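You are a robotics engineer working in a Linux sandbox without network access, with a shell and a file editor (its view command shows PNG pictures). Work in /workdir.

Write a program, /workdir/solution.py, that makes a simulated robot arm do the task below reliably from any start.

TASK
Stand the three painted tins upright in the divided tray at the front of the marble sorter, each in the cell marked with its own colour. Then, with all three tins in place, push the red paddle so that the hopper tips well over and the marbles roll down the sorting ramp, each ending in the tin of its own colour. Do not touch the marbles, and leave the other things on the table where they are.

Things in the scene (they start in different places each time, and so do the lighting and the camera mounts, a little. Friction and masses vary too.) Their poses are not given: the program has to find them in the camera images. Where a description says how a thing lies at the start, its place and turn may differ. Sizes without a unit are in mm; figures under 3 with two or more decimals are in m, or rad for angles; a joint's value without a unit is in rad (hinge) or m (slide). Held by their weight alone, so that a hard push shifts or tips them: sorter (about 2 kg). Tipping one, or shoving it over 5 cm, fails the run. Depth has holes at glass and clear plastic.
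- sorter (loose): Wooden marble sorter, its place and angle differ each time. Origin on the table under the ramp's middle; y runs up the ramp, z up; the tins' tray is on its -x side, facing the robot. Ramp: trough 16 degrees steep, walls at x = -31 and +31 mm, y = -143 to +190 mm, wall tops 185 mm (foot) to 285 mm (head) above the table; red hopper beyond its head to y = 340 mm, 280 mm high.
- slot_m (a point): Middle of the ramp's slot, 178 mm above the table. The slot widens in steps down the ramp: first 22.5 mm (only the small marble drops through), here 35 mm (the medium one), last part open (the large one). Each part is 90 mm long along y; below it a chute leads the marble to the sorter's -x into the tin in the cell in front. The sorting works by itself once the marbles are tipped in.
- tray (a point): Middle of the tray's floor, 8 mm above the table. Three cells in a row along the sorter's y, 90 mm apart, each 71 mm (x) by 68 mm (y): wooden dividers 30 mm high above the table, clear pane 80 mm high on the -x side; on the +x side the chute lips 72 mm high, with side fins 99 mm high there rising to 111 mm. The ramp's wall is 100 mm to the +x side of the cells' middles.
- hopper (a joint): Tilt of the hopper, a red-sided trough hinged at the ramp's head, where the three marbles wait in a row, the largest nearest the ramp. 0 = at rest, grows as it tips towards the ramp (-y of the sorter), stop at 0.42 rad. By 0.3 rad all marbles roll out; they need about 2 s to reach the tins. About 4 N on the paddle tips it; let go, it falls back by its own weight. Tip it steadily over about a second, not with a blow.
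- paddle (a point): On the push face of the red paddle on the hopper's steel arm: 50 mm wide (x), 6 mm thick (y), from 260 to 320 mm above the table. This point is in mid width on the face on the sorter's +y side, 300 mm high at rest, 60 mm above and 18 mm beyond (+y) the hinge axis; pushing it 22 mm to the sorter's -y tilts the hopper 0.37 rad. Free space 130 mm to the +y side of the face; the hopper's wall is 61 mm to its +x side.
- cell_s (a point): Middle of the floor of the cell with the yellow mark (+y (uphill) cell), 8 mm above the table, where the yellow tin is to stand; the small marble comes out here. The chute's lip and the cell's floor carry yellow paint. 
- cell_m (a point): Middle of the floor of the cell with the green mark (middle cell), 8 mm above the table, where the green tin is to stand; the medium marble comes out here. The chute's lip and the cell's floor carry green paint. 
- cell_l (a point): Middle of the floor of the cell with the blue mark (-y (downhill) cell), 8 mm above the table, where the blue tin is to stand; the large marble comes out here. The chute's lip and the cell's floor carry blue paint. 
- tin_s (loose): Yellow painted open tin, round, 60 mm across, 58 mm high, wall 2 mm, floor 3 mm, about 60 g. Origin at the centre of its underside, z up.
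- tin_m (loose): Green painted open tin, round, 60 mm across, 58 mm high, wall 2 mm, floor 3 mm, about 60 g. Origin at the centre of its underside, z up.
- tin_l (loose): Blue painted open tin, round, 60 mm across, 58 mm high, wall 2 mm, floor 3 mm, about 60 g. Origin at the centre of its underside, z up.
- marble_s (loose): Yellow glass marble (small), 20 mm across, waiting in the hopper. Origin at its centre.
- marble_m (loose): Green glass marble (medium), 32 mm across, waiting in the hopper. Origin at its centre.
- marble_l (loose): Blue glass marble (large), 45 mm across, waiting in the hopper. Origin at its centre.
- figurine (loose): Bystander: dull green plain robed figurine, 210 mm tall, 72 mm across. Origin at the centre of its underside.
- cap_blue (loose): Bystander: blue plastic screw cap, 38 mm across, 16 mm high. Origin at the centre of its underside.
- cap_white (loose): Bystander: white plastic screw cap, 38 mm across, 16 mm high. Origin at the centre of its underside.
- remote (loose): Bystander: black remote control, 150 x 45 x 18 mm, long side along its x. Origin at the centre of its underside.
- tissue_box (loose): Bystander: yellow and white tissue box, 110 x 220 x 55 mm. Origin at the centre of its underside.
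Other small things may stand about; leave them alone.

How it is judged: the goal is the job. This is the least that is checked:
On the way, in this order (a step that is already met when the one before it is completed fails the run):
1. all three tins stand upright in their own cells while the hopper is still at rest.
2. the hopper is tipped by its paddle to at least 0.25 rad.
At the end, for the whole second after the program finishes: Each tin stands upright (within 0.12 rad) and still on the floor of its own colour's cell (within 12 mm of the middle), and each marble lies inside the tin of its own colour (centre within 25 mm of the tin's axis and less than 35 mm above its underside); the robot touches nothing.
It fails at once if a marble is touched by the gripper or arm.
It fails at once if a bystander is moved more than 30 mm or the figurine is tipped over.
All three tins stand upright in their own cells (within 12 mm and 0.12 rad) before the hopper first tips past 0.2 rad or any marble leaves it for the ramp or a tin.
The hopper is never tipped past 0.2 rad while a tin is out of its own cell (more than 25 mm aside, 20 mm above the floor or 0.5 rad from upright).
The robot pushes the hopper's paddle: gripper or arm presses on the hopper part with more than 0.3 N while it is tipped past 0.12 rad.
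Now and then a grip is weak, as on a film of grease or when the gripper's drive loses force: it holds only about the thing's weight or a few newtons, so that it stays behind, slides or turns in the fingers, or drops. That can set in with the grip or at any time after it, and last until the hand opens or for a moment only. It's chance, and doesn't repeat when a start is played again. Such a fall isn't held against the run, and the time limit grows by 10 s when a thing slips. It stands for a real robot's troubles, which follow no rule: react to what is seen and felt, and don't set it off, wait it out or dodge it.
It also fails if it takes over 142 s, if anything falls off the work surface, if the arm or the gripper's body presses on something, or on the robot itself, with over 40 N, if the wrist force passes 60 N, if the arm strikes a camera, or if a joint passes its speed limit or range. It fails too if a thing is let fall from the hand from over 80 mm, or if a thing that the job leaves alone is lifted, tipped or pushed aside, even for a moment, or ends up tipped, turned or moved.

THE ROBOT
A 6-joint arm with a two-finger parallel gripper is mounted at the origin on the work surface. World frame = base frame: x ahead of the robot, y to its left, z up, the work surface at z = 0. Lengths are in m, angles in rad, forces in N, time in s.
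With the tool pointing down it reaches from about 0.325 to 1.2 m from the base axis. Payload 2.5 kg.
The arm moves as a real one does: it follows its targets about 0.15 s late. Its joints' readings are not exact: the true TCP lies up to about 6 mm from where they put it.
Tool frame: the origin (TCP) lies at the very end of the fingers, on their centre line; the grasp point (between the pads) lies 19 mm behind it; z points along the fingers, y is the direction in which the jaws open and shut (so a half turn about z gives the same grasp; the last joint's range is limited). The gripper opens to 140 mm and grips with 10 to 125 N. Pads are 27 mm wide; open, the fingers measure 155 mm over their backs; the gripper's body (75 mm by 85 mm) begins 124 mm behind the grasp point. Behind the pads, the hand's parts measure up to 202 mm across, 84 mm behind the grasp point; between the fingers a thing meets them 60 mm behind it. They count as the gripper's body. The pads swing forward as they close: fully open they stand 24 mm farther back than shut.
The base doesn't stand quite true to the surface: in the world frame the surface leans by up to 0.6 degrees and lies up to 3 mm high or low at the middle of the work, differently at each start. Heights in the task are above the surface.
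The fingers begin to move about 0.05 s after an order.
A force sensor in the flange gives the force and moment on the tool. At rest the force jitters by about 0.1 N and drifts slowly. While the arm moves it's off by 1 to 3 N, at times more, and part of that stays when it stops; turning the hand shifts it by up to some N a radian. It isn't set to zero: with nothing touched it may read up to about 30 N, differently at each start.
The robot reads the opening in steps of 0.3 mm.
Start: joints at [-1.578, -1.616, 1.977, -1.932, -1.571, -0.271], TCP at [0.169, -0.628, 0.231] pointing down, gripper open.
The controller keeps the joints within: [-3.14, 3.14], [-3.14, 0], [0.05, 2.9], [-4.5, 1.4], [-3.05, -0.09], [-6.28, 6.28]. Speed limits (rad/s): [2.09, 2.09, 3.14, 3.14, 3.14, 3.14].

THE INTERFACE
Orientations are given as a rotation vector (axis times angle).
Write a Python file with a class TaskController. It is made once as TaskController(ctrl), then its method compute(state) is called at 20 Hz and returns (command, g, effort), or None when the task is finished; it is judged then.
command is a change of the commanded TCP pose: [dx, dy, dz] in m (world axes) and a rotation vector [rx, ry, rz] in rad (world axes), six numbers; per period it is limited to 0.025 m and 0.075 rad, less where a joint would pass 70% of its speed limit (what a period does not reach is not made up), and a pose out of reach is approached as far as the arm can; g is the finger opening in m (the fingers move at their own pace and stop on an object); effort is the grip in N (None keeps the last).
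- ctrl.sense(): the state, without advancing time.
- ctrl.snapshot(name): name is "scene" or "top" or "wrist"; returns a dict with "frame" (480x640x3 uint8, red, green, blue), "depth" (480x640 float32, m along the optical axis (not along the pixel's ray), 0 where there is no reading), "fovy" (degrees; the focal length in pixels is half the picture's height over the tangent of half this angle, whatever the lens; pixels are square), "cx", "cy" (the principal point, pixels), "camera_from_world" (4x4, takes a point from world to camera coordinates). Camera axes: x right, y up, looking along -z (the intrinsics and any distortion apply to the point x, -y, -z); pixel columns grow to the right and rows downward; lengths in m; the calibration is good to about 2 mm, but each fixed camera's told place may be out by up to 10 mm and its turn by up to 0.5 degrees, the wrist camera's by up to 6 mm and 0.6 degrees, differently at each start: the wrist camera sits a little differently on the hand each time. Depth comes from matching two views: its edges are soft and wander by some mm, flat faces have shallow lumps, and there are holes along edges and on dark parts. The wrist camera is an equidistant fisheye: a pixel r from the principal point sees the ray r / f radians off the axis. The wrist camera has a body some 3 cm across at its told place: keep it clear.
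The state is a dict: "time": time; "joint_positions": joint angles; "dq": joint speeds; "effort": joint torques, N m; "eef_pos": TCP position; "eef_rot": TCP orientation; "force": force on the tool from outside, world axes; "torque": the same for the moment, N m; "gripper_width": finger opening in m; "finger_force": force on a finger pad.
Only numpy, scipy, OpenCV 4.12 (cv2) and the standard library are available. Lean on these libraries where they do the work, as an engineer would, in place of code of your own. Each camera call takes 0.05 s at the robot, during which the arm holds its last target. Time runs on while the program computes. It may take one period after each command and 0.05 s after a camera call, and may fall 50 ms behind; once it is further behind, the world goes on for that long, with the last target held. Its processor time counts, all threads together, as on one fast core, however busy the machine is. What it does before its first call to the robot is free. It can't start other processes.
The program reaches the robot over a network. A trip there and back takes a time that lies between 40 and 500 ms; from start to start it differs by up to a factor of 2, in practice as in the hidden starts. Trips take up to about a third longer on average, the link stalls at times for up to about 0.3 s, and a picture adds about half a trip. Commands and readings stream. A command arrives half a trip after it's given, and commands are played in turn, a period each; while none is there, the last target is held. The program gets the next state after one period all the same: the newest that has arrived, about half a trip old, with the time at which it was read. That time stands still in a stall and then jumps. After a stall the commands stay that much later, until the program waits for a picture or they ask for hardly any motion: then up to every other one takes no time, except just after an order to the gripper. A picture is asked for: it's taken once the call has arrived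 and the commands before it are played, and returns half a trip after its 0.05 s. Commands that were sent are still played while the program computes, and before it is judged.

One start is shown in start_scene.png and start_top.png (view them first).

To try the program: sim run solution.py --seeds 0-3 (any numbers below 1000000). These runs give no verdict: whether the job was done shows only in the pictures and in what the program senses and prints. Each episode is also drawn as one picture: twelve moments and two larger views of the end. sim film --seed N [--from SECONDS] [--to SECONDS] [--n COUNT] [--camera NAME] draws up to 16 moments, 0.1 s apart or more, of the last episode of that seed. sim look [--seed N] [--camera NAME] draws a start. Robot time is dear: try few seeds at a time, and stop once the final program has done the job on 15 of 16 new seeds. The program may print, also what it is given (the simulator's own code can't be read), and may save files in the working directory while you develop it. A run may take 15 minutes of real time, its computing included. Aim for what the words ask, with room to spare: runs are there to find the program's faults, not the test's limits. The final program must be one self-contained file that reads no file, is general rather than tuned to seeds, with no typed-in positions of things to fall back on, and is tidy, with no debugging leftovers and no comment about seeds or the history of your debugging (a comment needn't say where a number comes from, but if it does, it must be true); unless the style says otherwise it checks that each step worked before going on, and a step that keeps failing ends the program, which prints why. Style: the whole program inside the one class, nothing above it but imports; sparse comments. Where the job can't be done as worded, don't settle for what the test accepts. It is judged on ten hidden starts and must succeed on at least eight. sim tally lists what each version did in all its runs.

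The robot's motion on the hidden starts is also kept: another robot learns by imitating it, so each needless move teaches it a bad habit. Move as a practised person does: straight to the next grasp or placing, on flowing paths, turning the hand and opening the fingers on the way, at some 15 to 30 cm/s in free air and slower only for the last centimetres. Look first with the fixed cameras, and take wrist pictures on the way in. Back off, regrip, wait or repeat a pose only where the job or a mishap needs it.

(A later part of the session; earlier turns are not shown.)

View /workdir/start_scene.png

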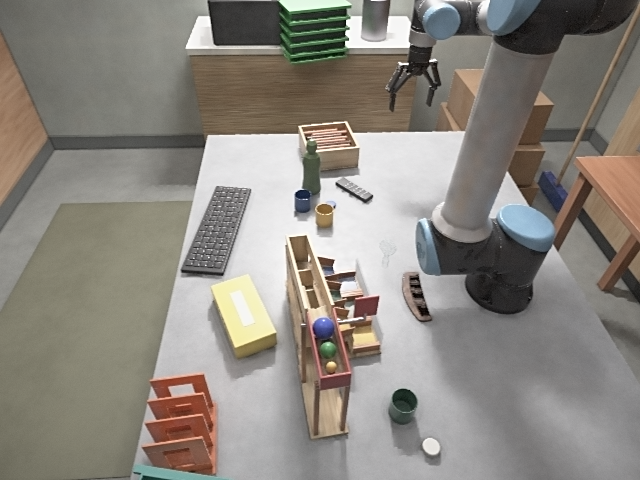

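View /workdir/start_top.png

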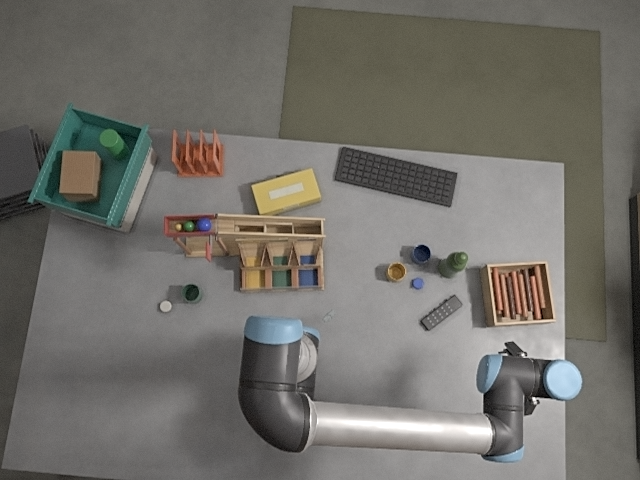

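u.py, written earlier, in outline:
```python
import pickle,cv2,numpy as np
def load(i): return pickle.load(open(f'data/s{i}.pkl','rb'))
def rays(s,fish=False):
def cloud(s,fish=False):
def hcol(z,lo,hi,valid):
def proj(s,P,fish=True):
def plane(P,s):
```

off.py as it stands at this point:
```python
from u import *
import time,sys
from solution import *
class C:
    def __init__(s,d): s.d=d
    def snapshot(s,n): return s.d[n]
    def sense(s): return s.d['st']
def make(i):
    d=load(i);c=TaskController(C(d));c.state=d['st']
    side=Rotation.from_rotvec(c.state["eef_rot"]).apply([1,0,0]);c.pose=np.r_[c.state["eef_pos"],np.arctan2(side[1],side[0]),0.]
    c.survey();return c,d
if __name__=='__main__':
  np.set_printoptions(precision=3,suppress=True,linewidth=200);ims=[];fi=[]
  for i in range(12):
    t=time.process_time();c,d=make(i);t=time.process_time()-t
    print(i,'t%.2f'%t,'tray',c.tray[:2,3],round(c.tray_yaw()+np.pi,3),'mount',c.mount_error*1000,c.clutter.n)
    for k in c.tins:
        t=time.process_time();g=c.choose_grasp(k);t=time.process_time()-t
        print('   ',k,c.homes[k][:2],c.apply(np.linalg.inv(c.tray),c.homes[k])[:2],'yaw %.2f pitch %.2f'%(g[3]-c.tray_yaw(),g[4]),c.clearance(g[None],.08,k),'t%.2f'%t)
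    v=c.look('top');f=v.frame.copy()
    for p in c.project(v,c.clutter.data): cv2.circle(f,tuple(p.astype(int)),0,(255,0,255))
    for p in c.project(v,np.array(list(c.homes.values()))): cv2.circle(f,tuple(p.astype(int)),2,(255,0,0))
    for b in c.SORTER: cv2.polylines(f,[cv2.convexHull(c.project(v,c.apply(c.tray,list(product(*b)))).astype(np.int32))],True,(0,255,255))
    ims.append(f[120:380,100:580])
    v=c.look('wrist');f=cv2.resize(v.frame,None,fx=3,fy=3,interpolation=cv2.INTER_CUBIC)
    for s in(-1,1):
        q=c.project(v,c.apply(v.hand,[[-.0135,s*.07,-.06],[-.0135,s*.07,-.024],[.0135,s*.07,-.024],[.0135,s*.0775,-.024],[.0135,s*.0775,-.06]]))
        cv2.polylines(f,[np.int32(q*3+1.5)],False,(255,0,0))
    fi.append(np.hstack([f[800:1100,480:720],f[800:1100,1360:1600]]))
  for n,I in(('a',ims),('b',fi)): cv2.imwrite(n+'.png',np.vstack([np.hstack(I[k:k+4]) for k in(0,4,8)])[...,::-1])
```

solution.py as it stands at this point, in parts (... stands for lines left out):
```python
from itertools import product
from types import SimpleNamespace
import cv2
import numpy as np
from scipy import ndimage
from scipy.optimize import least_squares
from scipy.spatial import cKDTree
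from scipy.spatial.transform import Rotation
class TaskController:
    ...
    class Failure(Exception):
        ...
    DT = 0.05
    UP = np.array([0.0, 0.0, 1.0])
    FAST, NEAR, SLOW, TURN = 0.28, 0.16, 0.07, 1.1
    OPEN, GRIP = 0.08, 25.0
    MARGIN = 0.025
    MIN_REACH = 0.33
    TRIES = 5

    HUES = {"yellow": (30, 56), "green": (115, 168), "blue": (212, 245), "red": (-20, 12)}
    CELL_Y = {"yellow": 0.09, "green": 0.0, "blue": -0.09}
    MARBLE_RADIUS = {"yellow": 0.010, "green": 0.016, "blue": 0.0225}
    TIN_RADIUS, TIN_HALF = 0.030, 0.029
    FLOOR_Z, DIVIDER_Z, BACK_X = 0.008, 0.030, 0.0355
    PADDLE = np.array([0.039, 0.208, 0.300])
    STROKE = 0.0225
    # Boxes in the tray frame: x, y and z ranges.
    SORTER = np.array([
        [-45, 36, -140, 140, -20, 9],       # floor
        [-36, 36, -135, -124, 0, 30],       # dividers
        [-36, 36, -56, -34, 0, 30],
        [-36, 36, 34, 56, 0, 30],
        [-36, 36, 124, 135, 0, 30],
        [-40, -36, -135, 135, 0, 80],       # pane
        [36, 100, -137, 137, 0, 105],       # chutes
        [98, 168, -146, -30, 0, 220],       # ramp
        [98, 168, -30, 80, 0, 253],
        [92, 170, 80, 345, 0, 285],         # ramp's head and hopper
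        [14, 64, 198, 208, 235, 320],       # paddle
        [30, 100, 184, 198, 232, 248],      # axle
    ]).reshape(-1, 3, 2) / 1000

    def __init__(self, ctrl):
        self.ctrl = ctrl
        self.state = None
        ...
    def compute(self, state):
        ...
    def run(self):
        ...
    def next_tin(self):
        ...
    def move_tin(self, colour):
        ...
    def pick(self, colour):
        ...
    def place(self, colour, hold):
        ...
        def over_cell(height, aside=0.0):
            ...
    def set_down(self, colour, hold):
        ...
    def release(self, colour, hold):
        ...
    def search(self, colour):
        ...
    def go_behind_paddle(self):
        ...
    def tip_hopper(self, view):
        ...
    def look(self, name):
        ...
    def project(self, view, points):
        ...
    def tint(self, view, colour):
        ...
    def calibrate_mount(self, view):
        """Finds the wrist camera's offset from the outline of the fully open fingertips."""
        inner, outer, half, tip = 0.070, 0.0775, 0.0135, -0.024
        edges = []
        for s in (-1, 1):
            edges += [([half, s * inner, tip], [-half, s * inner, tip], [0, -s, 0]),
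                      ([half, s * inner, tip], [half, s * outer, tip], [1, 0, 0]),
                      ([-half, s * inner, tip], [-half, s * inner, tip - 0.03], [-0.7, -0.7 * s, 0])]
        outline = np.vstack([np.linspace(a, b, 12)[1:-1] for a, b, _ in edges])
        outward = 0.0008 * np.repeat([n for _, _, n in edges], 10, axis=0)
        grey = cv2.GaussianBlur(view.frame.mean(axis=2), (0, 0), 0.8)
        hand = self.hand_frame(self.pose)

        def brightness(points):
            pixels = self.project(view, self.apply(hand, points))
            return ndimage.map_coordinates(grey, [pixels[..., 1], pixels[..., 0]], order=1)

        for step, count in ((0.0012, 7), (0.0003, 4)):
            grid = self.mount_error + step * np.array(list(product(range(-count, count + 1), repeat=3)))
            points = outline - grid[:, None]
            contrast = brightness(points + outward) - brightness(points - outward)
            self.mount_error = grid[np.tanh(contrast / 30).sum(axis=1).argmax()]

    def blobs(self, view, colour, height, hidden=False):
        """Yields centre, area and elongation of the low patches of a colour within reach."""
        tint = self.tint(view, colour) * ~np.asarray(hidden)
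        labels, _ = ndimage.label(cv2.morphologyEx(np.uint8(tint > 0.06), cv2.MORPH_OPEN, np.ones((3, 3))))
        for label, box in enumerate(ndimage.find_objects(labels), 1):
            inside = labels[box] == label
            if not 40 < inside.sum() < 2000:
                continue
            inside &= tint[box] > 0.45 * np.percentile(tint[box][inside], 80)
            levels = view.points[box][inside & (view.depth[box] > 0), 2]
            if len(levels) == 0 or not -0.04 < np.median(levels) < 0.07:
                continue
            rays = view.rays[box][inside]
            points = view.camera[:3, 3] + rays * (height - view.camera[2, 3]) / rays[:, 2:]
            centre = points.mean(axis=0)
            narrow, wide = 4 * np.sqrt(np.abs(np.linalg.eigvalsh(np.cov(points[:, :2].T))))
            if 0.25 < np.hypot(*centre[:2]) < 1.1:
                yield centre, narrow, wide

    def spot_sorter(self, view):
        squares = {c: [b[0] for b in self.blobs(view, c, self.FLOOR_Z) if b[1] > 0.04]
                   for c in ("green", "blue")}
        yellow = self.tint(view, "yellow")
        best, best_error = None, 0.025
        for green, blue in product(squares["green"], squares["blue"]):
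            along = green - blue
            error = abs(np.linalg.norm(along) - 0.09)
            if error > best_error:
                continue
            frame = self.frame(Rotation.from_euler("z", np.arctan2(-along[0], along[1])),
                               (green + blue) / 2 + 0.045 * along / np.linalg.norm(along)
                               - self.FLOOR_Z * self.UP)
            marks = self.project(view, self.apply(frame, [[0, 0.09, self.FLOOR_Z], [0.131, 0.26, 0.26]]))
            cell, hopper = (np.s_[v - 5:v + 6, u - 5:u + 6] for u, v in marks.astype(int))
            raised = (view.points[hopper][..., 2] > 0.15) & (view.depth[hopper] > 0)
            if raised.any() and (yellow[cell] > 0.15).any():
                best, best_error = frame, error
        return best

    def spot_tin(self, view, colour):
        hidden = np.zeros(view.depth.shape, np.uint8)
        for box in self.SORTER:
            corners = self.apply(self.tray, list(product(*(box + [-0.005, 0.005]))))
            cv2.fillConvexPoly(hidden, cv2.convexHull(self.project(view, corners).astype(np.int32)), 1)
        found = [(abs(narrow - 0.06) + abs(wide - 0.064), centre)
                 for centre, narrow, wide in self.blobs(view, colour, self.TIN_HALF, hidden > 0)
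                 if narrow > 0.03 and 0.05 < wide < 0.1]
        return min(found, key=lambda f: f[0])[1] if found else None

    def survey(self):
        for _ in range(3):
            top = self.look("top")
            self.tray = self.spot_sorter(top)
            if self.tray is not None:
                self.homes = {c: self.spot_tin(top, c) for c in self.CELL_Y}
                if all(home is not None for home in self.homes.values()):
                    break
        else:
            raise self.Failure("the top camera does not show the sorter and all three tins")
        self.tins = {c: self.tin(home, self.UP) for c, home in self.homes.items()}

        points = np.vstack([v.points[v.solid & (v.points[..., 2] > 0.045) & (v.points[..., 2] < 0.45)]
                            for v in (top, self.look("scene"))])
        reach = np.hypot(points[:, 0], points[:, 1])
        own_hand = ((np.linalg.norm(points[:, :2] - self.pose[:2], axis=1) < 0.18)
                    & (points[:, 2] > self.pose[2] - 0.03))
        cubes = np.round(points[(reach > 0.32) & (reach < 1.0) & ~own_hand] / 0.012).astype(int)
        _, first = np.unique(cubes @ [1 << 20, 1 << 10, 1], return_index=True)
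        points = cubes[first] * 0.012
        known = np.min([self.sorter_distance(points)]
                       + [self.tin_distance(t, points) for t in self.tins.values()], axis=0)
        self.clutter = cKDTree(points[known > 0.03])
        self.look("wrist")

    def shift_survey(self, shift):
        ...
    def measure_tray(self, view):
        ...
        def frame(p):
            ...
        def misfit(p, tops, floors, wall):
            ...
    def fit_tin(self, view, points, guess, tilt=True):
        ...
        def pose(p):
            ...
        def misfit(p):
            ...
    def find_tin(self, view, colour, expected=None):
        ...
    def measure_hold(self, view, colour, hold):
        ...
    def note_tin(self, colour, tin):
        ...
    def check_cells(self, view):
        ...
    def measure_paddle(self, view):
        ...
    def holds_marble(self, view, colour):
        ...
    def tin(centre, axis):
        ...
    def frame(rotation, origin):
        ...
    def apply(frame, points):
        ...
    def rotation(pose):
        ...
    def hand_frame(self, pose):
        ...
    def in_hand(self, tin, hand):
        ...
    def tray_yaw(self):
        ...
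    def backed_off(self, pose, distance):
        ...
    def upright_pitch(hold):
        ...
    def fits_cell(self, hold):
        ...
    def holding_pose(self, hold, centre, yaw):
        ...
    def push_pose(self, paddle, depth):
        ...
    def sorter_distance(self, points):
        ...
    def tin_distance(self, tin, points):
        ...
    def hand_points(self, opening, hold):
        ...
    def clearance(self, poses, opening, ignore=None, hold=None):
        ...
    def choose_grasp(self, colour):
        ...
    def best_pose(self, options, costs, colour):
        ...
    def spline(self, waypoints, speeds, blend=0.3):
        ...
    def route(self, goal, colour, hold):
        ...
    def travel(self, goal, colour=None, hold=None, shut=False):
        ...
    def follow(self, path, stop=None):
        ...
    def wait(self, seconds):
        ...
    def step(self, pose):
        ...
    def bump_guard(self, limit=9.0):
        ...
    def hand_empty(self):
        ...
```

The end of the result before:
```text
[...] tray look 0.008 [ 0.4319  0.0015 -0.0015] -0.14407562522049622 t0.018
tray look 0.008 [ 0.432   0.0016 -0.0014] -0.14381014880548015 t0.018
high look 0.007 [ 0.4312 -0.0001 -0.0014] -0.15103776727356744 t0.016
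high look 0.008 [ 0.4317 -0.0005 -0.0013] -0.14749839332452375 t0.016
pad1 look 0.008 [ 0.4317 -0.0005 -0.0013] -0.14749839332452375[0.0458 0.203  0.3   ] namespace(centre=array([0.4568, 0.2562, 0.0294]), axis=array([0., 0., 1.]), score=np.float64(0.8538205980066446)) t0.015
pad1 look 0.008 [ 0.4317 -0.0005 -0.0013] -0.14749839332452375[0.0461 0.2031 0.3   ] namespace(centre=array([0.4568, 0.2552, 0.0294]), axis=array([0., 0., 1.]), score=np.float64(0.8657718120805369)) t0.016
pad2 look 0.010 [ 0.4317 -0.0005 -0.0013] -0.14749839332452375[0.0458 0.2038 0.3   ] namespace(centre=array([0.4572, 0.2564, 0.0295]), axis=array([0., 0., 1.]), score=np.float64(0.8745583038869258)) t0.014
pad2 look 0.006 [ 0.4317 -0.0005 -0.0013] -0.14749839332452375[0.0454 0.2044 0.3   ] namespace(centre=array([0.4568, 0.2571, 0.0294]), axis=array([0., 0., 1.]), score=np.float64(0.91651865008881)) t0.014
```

```bash
cd /workdir; python3 - <<'E'
s=open('solution.py').read()
def rep(a,b):
    global s
    assert s.count(a)==1,a
    s=s.replace(a,b)
rep("0.0135, -0.024\n","0.0135, -0.0275\n")
rep("[14, 64, 198, 208, 235, 320], ","[16, 70, 196, 206, 235, 320], ")
rep("PADDLE = np.array([0.039, 0.208, 0.300])","PADDLE = np.array([0.043, 0.205, 0.300])\n    RAMP_X, MARBLE_Z = 0.131, 0.263")
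rep('''"""Yields centre, area and elongation of the low patches of a colour within reach."""''','''"""Yields centre, width and length of the patches of a colour near the given height."""''')
rep("not -0.04 < np.median(levels) < 0.07","abs(np.median(levels) - height) > 0.06")
a=s.index("    def spot_sorter");b=s.index("    def spot_tin")
s=s[:a]+'''    def spot_sorter(self, view):
        """Finds the tray frame from the green and blue cell floors and the blue marble."""
        greens, blues, marbles = ([b[0] for b in self.blobs(view, colour, height) if b[1] > width]
                                  for colour, height, width in (("green", self.FLOOR_Z, 0.04),
                                                                ("blue", self.FLOOR_Z, 0.04),
                                                                ("blue", self.MARBLE_Z, 0.03)))
        best, least = None, 0.025
        for green, blue, marble in product(greens, blues, marbles):
            to_marble = (marble - green)[:2]
            distance = np.linalg.norm(to_marble)
            if not 0.2 < distance < 0.33:
                continue
            turn = Rotation.from_euler("z", np.arctan2(to_marble[1], to_marble[0])
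                                       - np.arccos(self.RAMP_X / distance))
            miss = blue - green - turn.apply([0, self.CELL_Y["blue"], 0])
            if np.linalg.norm(miss) < least:
                best, least = self.frame(turn, green + miss / 2 - self.FLOOR_Z * self.UP), np.linalg.norm(miss)
        return best

'''+s[b:]
rep('''        points = np.vstack([v.points[v.solid & (v.points[..., 2] > 0.045) & (v.points[..., 2] < 0.45)]
                            for v in (top, self.look("scene"))])
''','''        scene = self.look("scene")
        points = np.vstack([top.points[(top.depth > 0) & (top.points[..., 2] > 0.045)],
                            scene.points[scene.solid & (scene.points[..., 2] > 0.045)]])
''')
rep("(reach < 1.0) & ~own_hand]","(reach < 1.0) & (points[:, 2] < 0.45) & ~own_hand]")
rep("cubes = np.round(points[(reach > 0.32) & (reach < 1.0) & (points[:, 2] < 0.45) & ~own_hand] / 0.012).astype(int)","points = points[(reach > 0.32) & (reach < 1.0) & (points[:, 2] < 0.45) & ~own_hand]\n        cubes = np.round(points / 0.012).astype(int)")
open('solution.py','w').write(s)
E
sed -i "s/c.clutter.n)/c.clutter.n,'fig',c.clutter.data[(c.clutter.data[:,1]<-.3)\&(c.clutter.data[:,1]>-.56),2].max())/" off.py
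OMP_NUM_THREADS=1 python3 off.py | grep tray
cat > dbg_tail.py <<'E'


import pickle as _pk, time as _tm, os as _os
_Base = TaskController
class TaskController(_Base):
    DROP = __DROP__
    def __init__(s, ctrl):
        s.shots=[]; s.log=[]; np.set_printoptions(precision=4,suppress=True,linewidth=200)
        class W:
            def snapshot(_, n):
                r=ctrl.snapshot(n); s.shots.append((n,r,s.state['time'],s.pose.copy(),None if s.tray is None else s.tray.copy())); return r
            def sense(_): return ctrl.sense()
        super().__init__(W())
        s.drop_n=0; s.dropping=0
    def compute(s, st):
        r=super().compute(st)
        s.log.append((st,s.pose.copy(),s.opening))
        if r is not None and s.DROP: r=s.DROP(s,r)
        if r is None:
            print('end',st['time'])
            _pk.dump((s.shots,s.log,s.mount_error),open('/workdir/data/run_%.4f.pkl'%abs(s.shots[0][1]['camera_from_world'][0,3]),'wb'))
            print('run_%.4f'%abs(s.shots[0][1]['camera_from_world'][0,3]))
        return r
    def p(s,*a): print('%5.1f'%s.state['time'],*a)
    def fit_tin(s,v,pts,g,tilt=True):
        r=super().fit_tin(v,pts,g,tilt); s.last=(len(pts),round(r.score,2)); return r
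    def find_tin(s,v,c,e=None):
        r=super().find_tin(v,c,e)
        s.p('find',c,None if r is None else ('tray',s.apply(np.linalg.inv(s.tray),r.centre),'ax',r.axis,round(r.score,2),s.last[0])); return r
    def measure_hold(s,v,c,h):
        r=super().measure_hold(v,c,h); s.p('hold',c,None if r is None else (r.centre,r.axis,s.last),'ff %.1f'%s.state['finger_force']); return r
    def measure_tray(s,v):
        a=s.tray.copy(); super().measure_tray(v); s.p('tray shift',s.tray[:3,3]-a[:3,3],'%.4f'%(s.tray[1,0]-a[1,0]))
    def measure_paddle(s,v):
        r=super().measure_paddle(v); s.p('paddle',r); return r
    def holds_marble(s,v,c):
        r=super().holds_marble(v,c); s.p('marble',c,r); return r
    def route(s,g,c,h):
        t=_tm.process_time(); r=super().route(g,c,h); t=_tm.process_time()-t
        L=np.linalg.norm(np.diff(r[:,:3],axis=0),axis=1).sum()
        if t>.1 or L>np.linalg.norm(r[-1,:3]-r[0,:3])*1.5: s.p('route cpu %.2f len %.2f direct %.2f top %.2f'%(t,L,np.linalg.norm(r[-1,:3]-r[0,:3]),r[:,2].max()))
        return r
E
cat > mk.sh <<'E'
cat solution.py > dbg.py; [ -n "$1" ] && cat $1 >> dbg.py; sed "s/__DROP__/${1:+staticmethod(_drop)}${1:-None}/; s/staticmethod(_drop).*/staticmethod(_drop)/" dbg_tail.py >> dbg.py
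E
sh mk.sh; sim run dbg.py --seeds 0
```

```text
0 t0.19 tray [0.444 0.008] -0.182 mount [ 3.6 -1.2  1.5] 3322 fig 0.444
1 t0.19 tray [0.452 0.1  ] 0.112 mount [2.1 4.5 1.5] 2763 fig 0.444
2 t0.16 tray [0.503 0.004] -0.15 mount [ 4.8 -0.6 -0.9] 2999 fig 0.432
3 t0.17 tray [0.514 0.006] 0.011 mount [0.6 0.  2.1] 3820 fig 0.444
4 t0.15 tray [0.421 0.115] -0.015 mount [-0.9  0.  -4.2] 3543 fig 0.444
5 t0.16 tray [0.452 0.044] -0.086 mount [-4.5 -0.6 -2.1] 3353 fig 0.444
6 t0.17 tray [0.472 0.019] -0.078 mount [ 0.6 -1.8  3.9] 3950 fig 0.444
7 t0.18 tray [0.508 0.041] -0.096 mount [0.6 1.5 2.1] 3485 fig 0.444
8 t0.18 tray [ 0.468 -0.041] 0.053 mount [1.8 2.1 1.8] 3348 fig 0.444
9 t0.16 tray [0.523 0.029] 0.059 mount [-0.3 -2.1  1.5] 3021 fig 0.252
10 t0.12 tray [0.466 0.026] -0.16 mount [ 3.6  4.2 -3.3] 3296 fig 0.444
11 t0.13 tray [ 0.442 -0.002] -0.152 mount [ 5.1 -2.1 -2.1] 3342 fig 0.444
seed 0: ran (49.01 s, 1.65 s of it while the program computed)
  peaks (forces smoothed over 0.04 s; joint_speed as a share of its limit): {'wrist_N': 12.86, 'joint_speed': 0.45}
  printed:
      4.8 find yellow ('tray', array([ 0.0248, -0.3838,  0.0293]), 'ax', array([0., 0., 1.]), np.float64(0.98), 3652)
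      9.3 hold yellow (array([-0.0006, -0.0001,  0.0005]), array([-0.0049,  0.0054, -1.    ]), (7197, np.float64(1.0))) ff 25.2
      9.3 tray shift [-0.0023 -0.0054  0.0029] 0.0335
     13.0 find green ('tray', array([-0.0137,  0.2588,  0.0308]), 'ax', array([0., 0., 1.]), np.float64(0.98), 4383)
     16.8 hold green (array([ 0.0001, -0.0002,  0.0002]), array([-0.2381,  0.0099, -0.9712]), (7133, np.float64(1.0))) ff 25.2
     16.8 tray shift [-0.0002  0.0015 -0.0017] -0.0010
     21.4 find blue ('tray', array([ 0.1788, -0.3132,  0.0275]), 'ax', array([0., 0., 1.]), np.float64(0.97), 3624)
     25.4 hold blue (array([-0.0002, -0.0001,  0.0002]), array([-0.007 ,  0.0159, -0.9998]), (6747, np.float64(1.0))) ff 26.0
     25.4 tray shift [-0.0001  0.0011 -0.0002] 0.0102
     30.0 find yellow ('tray', array([0.0087, 0.0946, 0.0413]), 'ax', array([0., 0., 1.]), np.float64(0.87), 1561)
    The yellow tin is not seen standing in its cell.
     30.0 find green ('tray', array([0.0035, 0.005 , 0.041 ]), 'ax', array([0., 0., 1.]), np.float64(0.85), 1137)
     30.0 find blue ('tray', array([ 0.001 , -0.0839,  0.0428]), 'ax', array([ 0.04  , -0.0135,  0.9991]), np.float64(0.76), 753)
     32.6 find yellow ('tray', array([0.001 , 0.0886, 0.039 ]), 'ax', array([0., 0., 1.]), np.float64(0.82), 3714)
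     35.1 find yellow ('tray', array([0.0014, 0.0861, 0.0417]), 'ax', array([ 0.0044, -0.0472,  0.9989]), np.float64(0.73), 995)
     35.1 find green None
    The green tin is not seen standing in its cell.
     35.1 find blue None
    The blue tin is not seen standing in its cell.
     38.1 find green ('tray', array([-0.0026, -0.0042,  0.0382]), 'ax', array([ 0.0136, -0.0045,  0.9999]), np.float64(0.66), 1533)
     39.7 find blue None
    The blue tin is not where it was.
     40.4 find blue None
     42.5 find blue None
     45.4 find blue None
     47.3 find blue ('tray', array([-0.003 , -0.093 ,  0.0243]), 'ax', array([-0.0406, -0.0137, -0.9991]), np.float64(0.6), 648)
    Stopped: there is no room for the hand at the blue tin
    end 46.6417
    run_0.0424
seed 0 drawn, picture: /workdir/pics/film_16_0.png
1 run
```

```bash
cd /workdir; cp data/run_0.0424.pkl data/r0a.pkl; cat > sh.py <<'E'
from u import *
import sys
shots,log,m=pickle.load(open(sys.argv[1],'rb'))
I=[]
for k in map(int,sys.argv[2:]):
    n,s=shots[k][:2];f=s['frame'][...,::-1].copy();cv2.putText(f,'%d %.1f'%(k,shots[k][2]),(5,20),0,.6,(0,0,255),2);I.append(f)
while len(I)%3:I.append(0*I[0])
cv2.imwrite('a.png',np.vstack([np.hstack(I[k:k+3]) for k in range(0,len(I),3)]))
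E
python3 sh.py data/r0a.pkl 3 4 5 6 7 8 9 10 11
```

View /workdir/a.png

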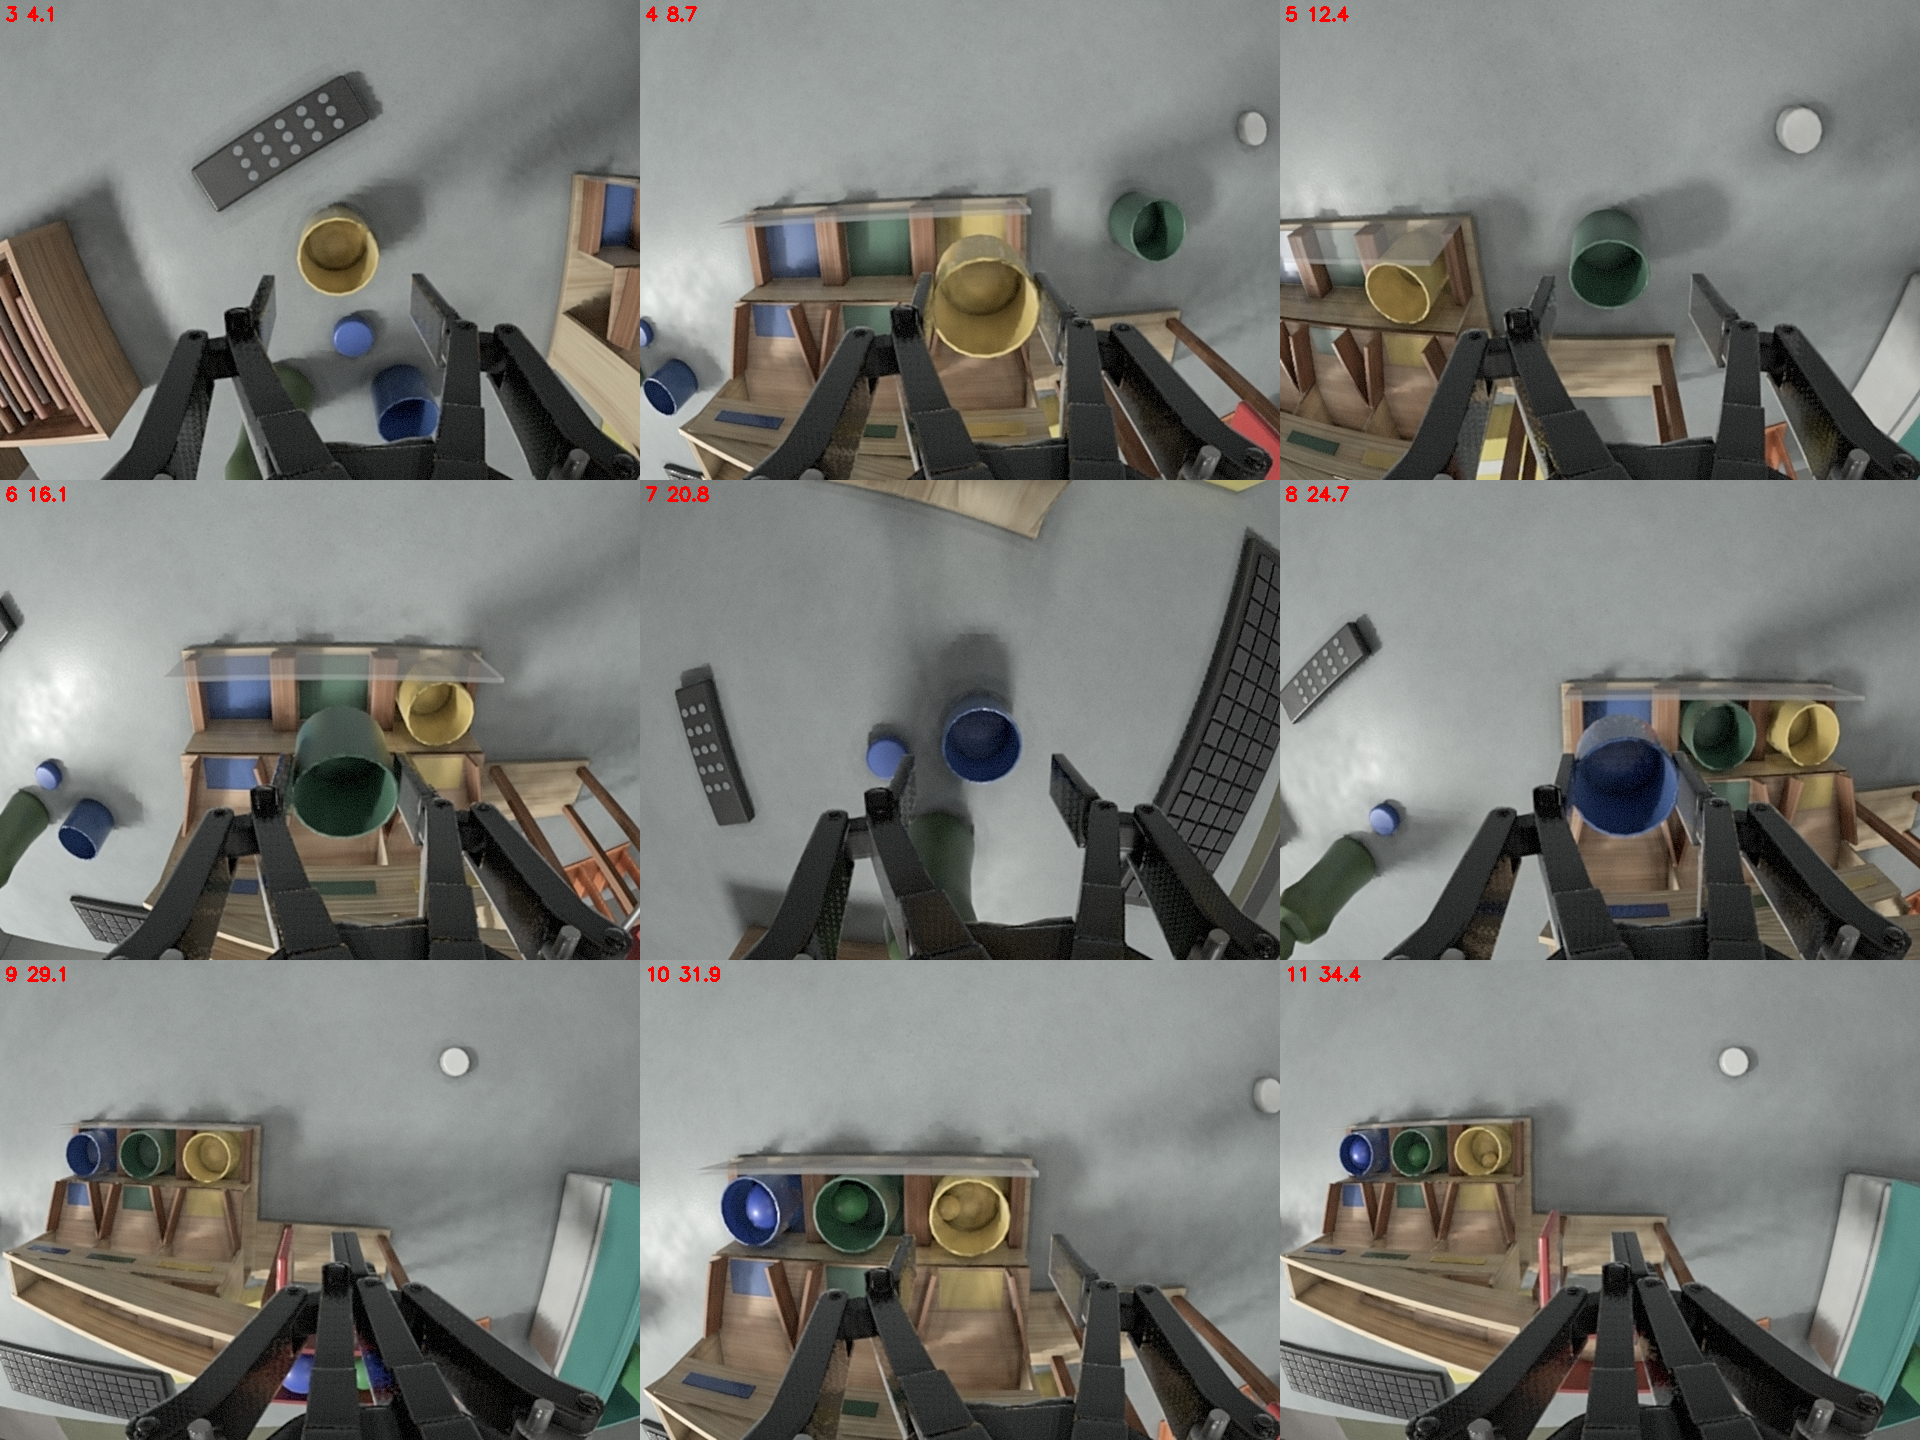

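```bash
cd /workdir; cat > rp.py <<'E'
from off import *
np.set_printoptions(precision=4,suppress=True,linewidth=200)
def replay(fn):
    shots,log,m=pickle.load(open(fn,'rb'))
    d={'st':log[0][0]}
    for n,s,*_ in shots[:3]: d[n]=s
    c=TaskController(C(d));c.state=d['st'];c.pose=shots[0][3];c.survey()
    def view(k):
        n,s,t,p,tray=shots[k];d[n]=s;c.pose=p;c.tray=tray.copy();c.tray_measured=k>4
        return c.look(n)
    return c,view,shots,log
if __name__=='__main__':
    c,view,shots,log=replay(sys.argv[1])
    for k in range(3,12):
        v=view(k);print(k,'lag',(v.hand[:3,3]-c.pose[:3])*1000,'table',v.table,v.table@np.r_[c.tray[:2,3],1],c.tray[2,3])
        for col in c.tins:
            t=c.find_tin(v,col,c.tin(c.apply(c.tray,[0,c.CELL_Y[col],.037]),c.UP))
            if t: print('   ',col,c.apply(np.linalg.inv(c.tray),t.centre),t.axis,t.score)
    for s,p,g in log:
        if 25<s['time']<31.5: print(round(s['time'],2),c.apply(np.linalg.inv(c.tray),s['eef_pos']),round(s['gripper_width'],3),s['force'].round(1))
E
python3 rp.py data/r0a.pkl
```

```text
3 lag [-1.5279 -1.5402  0.705 ] table [-0.0045 -0.0007  0.0018] -0.00021187864041096556 6.938893903907228e-18
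4 lag [-0.3092 -2.3139  0.4094] table [-0.0055 -0.006   0.0056] 0.0031358433271653783 0.00027627195918590933
5 lag [-2.6483 -2.6634  0.2348] table [-0.0033 -0.0088  0.0072] 0.005762363958904485 0.0031805846697435815
    yellow [0.0005 0.0884 0.0402] [0. 0. 1.] 0.831013916500994
6 lag [0.2744 2.2039 0.1229] table [-0.0056 -0.004   0.0039] 0.0014454143596464787 0.0031805846697435815
    yellow [-0.      0.0895  0.0364] [0. 0. 1.] 0.8452380952380952
7 lag [-3.2349  0.8426  0.8796] table [-0.0148  0.0028  0.0097] 0.003304086528022065 0.0014404578750268492
8 lag [-0.231  -2.8578  0.7571] table [-0.0056 -0.0032  0.0036] 0.0012074448791781797 0.0014404578750268492
    yellow [0.     0.0884 0.0374] [0.0204 0.0043 0.9998] 0.7830508474576271
    green [-0.0004 -0.0012  0.037 ] [0. 0. 1.] 0.968421052631579
9 lag [-2.3639 -2.4752 -0.3923] table [-0.0037 -0.0078  0.0072] 0.0056181286823355926 0.001204385240632812
    yellow [0.0087 0.0946 0.0413] [0. 0. 1.] 0.8675623800383877
    green [0.0035 0.005  0.041 ] [0. 0. 1.] 0.8541300527240774
    blue [ 0.001  -0.0839  0.0428] [ 0.04   -0.0135  0.9991] 0.7636122177954847
10 lag [-1.9871  1.6592  1.5501] table [-0.0053 -0.006   0.0056] 0.003272637600243258 0.001204385240632812
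    yellow [0.001  0.0886 0.039 ] [0. 0. 1.] 0.8248587570621468
    green [-0.0003 -0.001   0.0393] [ 0.0014 -0.0318  0.9995] 0.622568093385214
    blue [-0.0026 -0.0905  0.0374] [-0.0438 -0.0414  0.9982] 0.6630434782608695
11 lag [-2.5939 -1.0287 -1.343 ] table [-0.0043 -0.0079  0.0074] 0.005578107107460591 0.001204385240632812
    yellow [0.0014 0.0861 0.0417] [ 0.0044 -0.0472  0.9989] 0.7286432160804021
25.44 [-0.0058 -0.0909  0.1523] 0.057 [  8.9  -8.7 -10. ]
25.5 [-0.0058 -0.0909  0.1523] 0.057 [ 8.9 -8.5 -9.9]
25.54 [-0.0057 -0.0909  0.1523] 0.057 [ 8.9 -8.7 -9.7]
25.6 [-0.0058 -0.0909  0.1523] 0.057 [ 8.8 -9.  -9.8]
25.65 [-0.0058 -0.0909  0.1523] 0.057 [ 9.  -8.9 -9.8]
25.69 [-0.0057 -0.0909  0.1523] 0.057 [ 8.9 -8.7 -9.6]
25.73 [-0.0058 -0.0909  0.1523] 0.057 [ 8.9 -8.9 -9.5]
25.79 [-0.0057 -0.0909  0.1523] 0.057 [ 9.  -8.8 -9.8]
25.83 [-0.0057 -0.0909  0.1523] 0.057 [ 9.  -9.  -9.6]
25.89 [-0.0056 -0.0909  0.1521] 0.057 [ 8.8 -8.6 -9.5]
25.95 [-0.0052 -0.0908  0.1514] 0.057 [ 9.  -8.9 -8.4]
25.99 [-0.0046 -0.0908  0.1501] 0.057 [ 8.2 -8.6 -8.2]
26.04 [-0.0036 -0.0906  0.1475] 0.057 [ 8.6 -8.6 -7.8]
26.09 [-0.0025 -0.0905  0.1433] 0.057 [ 8.9 -9.2 -8.7]
26.15 [-0.0014 -0.0903  0.1366] 0.057 [ 9.  -8.9 -9.6]
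26.2 [-0.0008 -0.0902  0.1301] 0.057 [  8.4  -9.1 -10.1]
26.24 [-0.0004 -0.0901  0.1243] 0.057 [ 8.3 -8.4 -8.7]
26.3 [-0.0002 -0.0901  0.1156] 0.057 [  9.3  -8.2 -10.2]
26.33 [-0.0001 -0.0901  0.1104] 0.057 [ 9.3 -8.6 -9.4]
26.38 [-0.     -0.09    0.1039] 0.057 [ 9.3 -9.2 -8.9]
26.45 [ 0.    -0.09   0.092] 0.057 [ 9.4 -8.5 -9.9]
26.49 [ 0.     -0.09    0.0854] 0.057 [ 9.1 -8.  -8.8]
26.54 [ 0.     -0.09    0.0777] 0.057 [  9.2  -8.  -10.2]
26.59 [-0.0001 -0.09    0.0703] 0.057 [ 8.3 -8.7 -9.7]
26.62 [-0.0001 -0.0899  0.0659] 0.057 [  8.5  -8.4 -10.5]
26.7 [-0.0002 -0.0899  0.0573] 0.057 [  8.7  -7.8 -10.5]
26.72 [-0.0002 -0.0899  0.0558] 0.057 [  8.9  -8.5 -10.3]
26.78 [-0.0002 -0.0899  0.0503] 0.057 [ 9.  -9.  -9.9]
26.82 [-0.0003 -0.0898  0.0473] 0.057 [ 8.3 -9.  -9.9]
26.89 [-0.0003 -0.0898  0.0432] 0.057 [  8.6  -7.7 -10.3]
26.92 [-0.0003 -0.0898  0.042 ] 0.057 [  8.9  -8.2 -10.4]
26.92 [-0.0003 -0.0898  0.042 ] 0.057 [  8.9  -8.2 -10.4]
26.92 [-0.0003 -0.0898  0.042 ] 0.057 [  8.9  -8.2 -10.4]
26.92 [-0.0003 -0.0898  0.042 ] 0.057 [  8.9  -8.2 -10.4]
27.14 [-0.0003 -0.0898  0.0379] 0.057 [  9.3  -8.4 -10.1]
27.19 [-0.0003 -0.0898  0.0378] 0.057 [ 9.1 -8.1 -9.4]
27.24 [-0.0002 -0.0899  0.0377] 0.057 [ 9.  -7.4 -8.2]
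27.29 [-0.0002 -0.0899  0.0377] 0.057 [ 9.1 -7.6 -8.2]
27.35 [-0.0002 -0.0899  0.0377] 0.057 [ 9.1 -7.9 -8.2]
27.39 [-0.0002 -0.0899  0.0377] 0.06 [ 9.1 -7.7 -9.8]
27.44 [-0.0002 -0.0899  0.0377] 0.072 [ 9.2 -7.7 -9.2]
27.5 [-0.0002 -0.0899  0.0377] 0.08 [ 9.6 -7.8 -9.4]
27.54 [-0.0002 -0.0899  0.0377] 0.08 [ 9.6 -8.  -9.4]
27.57 [-0.0002 -0.0899  0.0378] 0.08 [ 9.5 -7.8 -9.5]
27.64 [-0.0003 -0.0898  0.0384] 0.08 [  9.1  -7.9 -10.3]
27.69 [-0.0004 -0.0898  0.0398] 0.08 [  9.2  -8.2 -11.2]
27.74 [-0.0005 -0.0898  0.0428] 0.08 [  8.8  -8.5 -11.5]
27.78 [-0.0006 -0.0898  0.0468] 0.08 [  8.5  -7.7 -10.8]
27.85 [-0.0007 -0.0898  0.0565] 0.08 [  7.8  -8.5 -10.8]
27.89 [-0.0006 -0.0898  0.0645] 0.08 [  9.2  -8.6 -11.1]
27.93 [-0.0006 -0.0896  0.0737] 0.08 [  8.   -9.7 -10.8]
27.99 [-0.0006 -0.0886  0.0875] 0.08 [  9.1  -8.8 -10. ]
28.03 [-0.0007 -0.0868  0.0976] 0.08 [ 9.  -9.2 -8.7]
28.08 [-0.0012 -0.0832  0.1093] 0.08 [  9.8 -10.1  -9.1]
28.12 [-0.0017 -0.0787  0.1184] 0.08 [ 9.  -8.9 -8.8]
28.18 [-0.0027 -0.0703  0.1301] 0.08 [  9.  -10.1  -9.9]
28.23 [-0.0038 -0.0613  0.1392] 0.08 [  8.6  -9.2 -10. ]
28.28 [-0.005  -0.0512  0.1477] 0.08 [ 8.6 -8.7 -9.6]
28.32 [-0.0061 -0.0422  0.1545] 0.08 [ 9.  -8.8 -8.9]
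28.39 [-0.0079 -0.0273  0.1651] 0.08 [ 9.2 -8.6 -9.7]
28.42 [-0.0085 -0.0216  0.169 ] 0.08 [ 7.6 -8.9 -9. ]
28.42 [-0.0085 -0.0216  0.169 ] 0.08 [ 7.6 -8.9 -9. ]
28.42 [-0.0085 -0.0216  0.169 ] 0.08 [ 7.6 -8.9 -9. ]
28.42 [-0.0085 -0.0216  0.169 ] 0.08 [ 7.6 -8.9 -9. ]
28.42 [-0.0085 -0.0216  0.169 ] 0.08 [ 7.6 -8.9 -9. ]
28.69 [-0.016   0.0419  0.2118] 0.078 [  9.2  -8.6 -10.1]
28.73 [-0.017   0.0496  0.217 ] 0.07 [ 8.3 -8.3 -9.5]
28.79 [-0.0188  0.065   0.2273] 0.054 [ 8.4 -9.1 -9.8]
28.85 [-0.0204  0.0785  0.2363] 0.039 [  9.1  -9.3 -10.1]
28.89 [-0.0214  0.0875  0.2425] 0.029 [ 9.2 -6.9 -8.1]
28.94 [-0.0225  0.0964  0.2485] 0.016 [ 9.5 -8.5 -8.9]
28.98 [-0.0235  0.1038  0.2532] 0.006 [  9.4  -9.5 -10.8]
29.05 [-0.0245  0.1169  0.2616] 0.0 [ 8.7 -8.7 -9.7]
29.1 [-0.0245  0.1275  0.2681] 0.0 [ 8.9 -8.8 -9.1]
29.14 [-0.0237  0.1366  0.2733] 0.0 [ 8.8 -9.4 -9.3]
30.15 [0.043  0.2475 0.3   ] 0.0 [ 8.4 -8.6 -9.3]
30.15 [0.043  0.2475 0.3   ] 0.0 [ 8.4 -8.6 -9.3]
30.35 [0.043  0.2475 0.3   ] 0.0 [ 8.7 -8.2 -9.6]
30.38 [0.043  0.2475 0.3   ] 0.0 [ 8.5 -8.4 -9.8]
30.45 [0.043  0.2475 0.3   ] 0.0 [ 8.6 -8.4 -9.4]
30.49 [0.043  0.2475 0.3   ] 0.0 [ 8.6 -8.2 -9.1]
30.54 [0.043  0.2475 0.3   ] 0.0 [ 8.7 -8.4 -9.4]
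30.57 [0.043  0.2475 0.3   ] 0.0 [ 8.5 -8.4 -9.3]
30.63 [0.043  0.2475 0.3   ] 0.001 [ 8.5 -8.6 -9.3]
30.68 [0.0429 0.2474 0.3   ] 0.012 [ 8.7 -8.3 -9.1]
30.73 [0.0427 0.2473 0.2998] 0.022 [ 8.7 -8.2 -9.2]
30.78 [0.0419 0.2469 0.2994] 0.037 [ 9.9 -7.6 -8.7]
30.84 [0.0398 0.2458 0.2982] 0.052 [ 12.7  -6.4 -10.4]
30.9 [0.0361 0.244  0.2963] 0.066 [15.3 -1.8 -2.3]
30.94 [0.0319 0.2417 0.2941] 0.076 [15.7 -3.1 -2.1]
30.99 [0.0248 0.2379 0.2901] 0.08 [15.7 -3.6 -2. ]
31.03 [0.0179 0.2343 0.2864] 0.08 [14.2 -5.3 -4. ]
31.07 [0.0107 0.2306 0.2824] 0.08 [ 6.5 -9.7 -5.3]
31.15 [-0.0048  0.2226  0.2734] 0.08 [ 9.7 -8.1 -9.5]
31.18 [-0.0101  0.2198  0.2703] 0.08 [ 9.8 -7.6 -9.7]
31.24 [-0.0244  0.2124  0.2622] 0.08 [10.1 -6.9 -9.7]
31.29 [-0.0354  0.2068  0.256 ] 0.08 [  8.4  -7.2 -10.3]
31.34 [-0.0464  0.201   0.2498] 0.08 [ 8.6 -8.3 -8.9]
31.39 [-0.0572  0.1953  0.2436] 0.08 [ 8.7 -7.9 -8.9]
31.43 [-0.0642  0.1915  0.2394] 0.08 [ 8.3 -9.1 -9.2]
31.48 [-0.0736  0.1857  0.2329] 0.08 [ 8.4 -8.1 -8.7]
```

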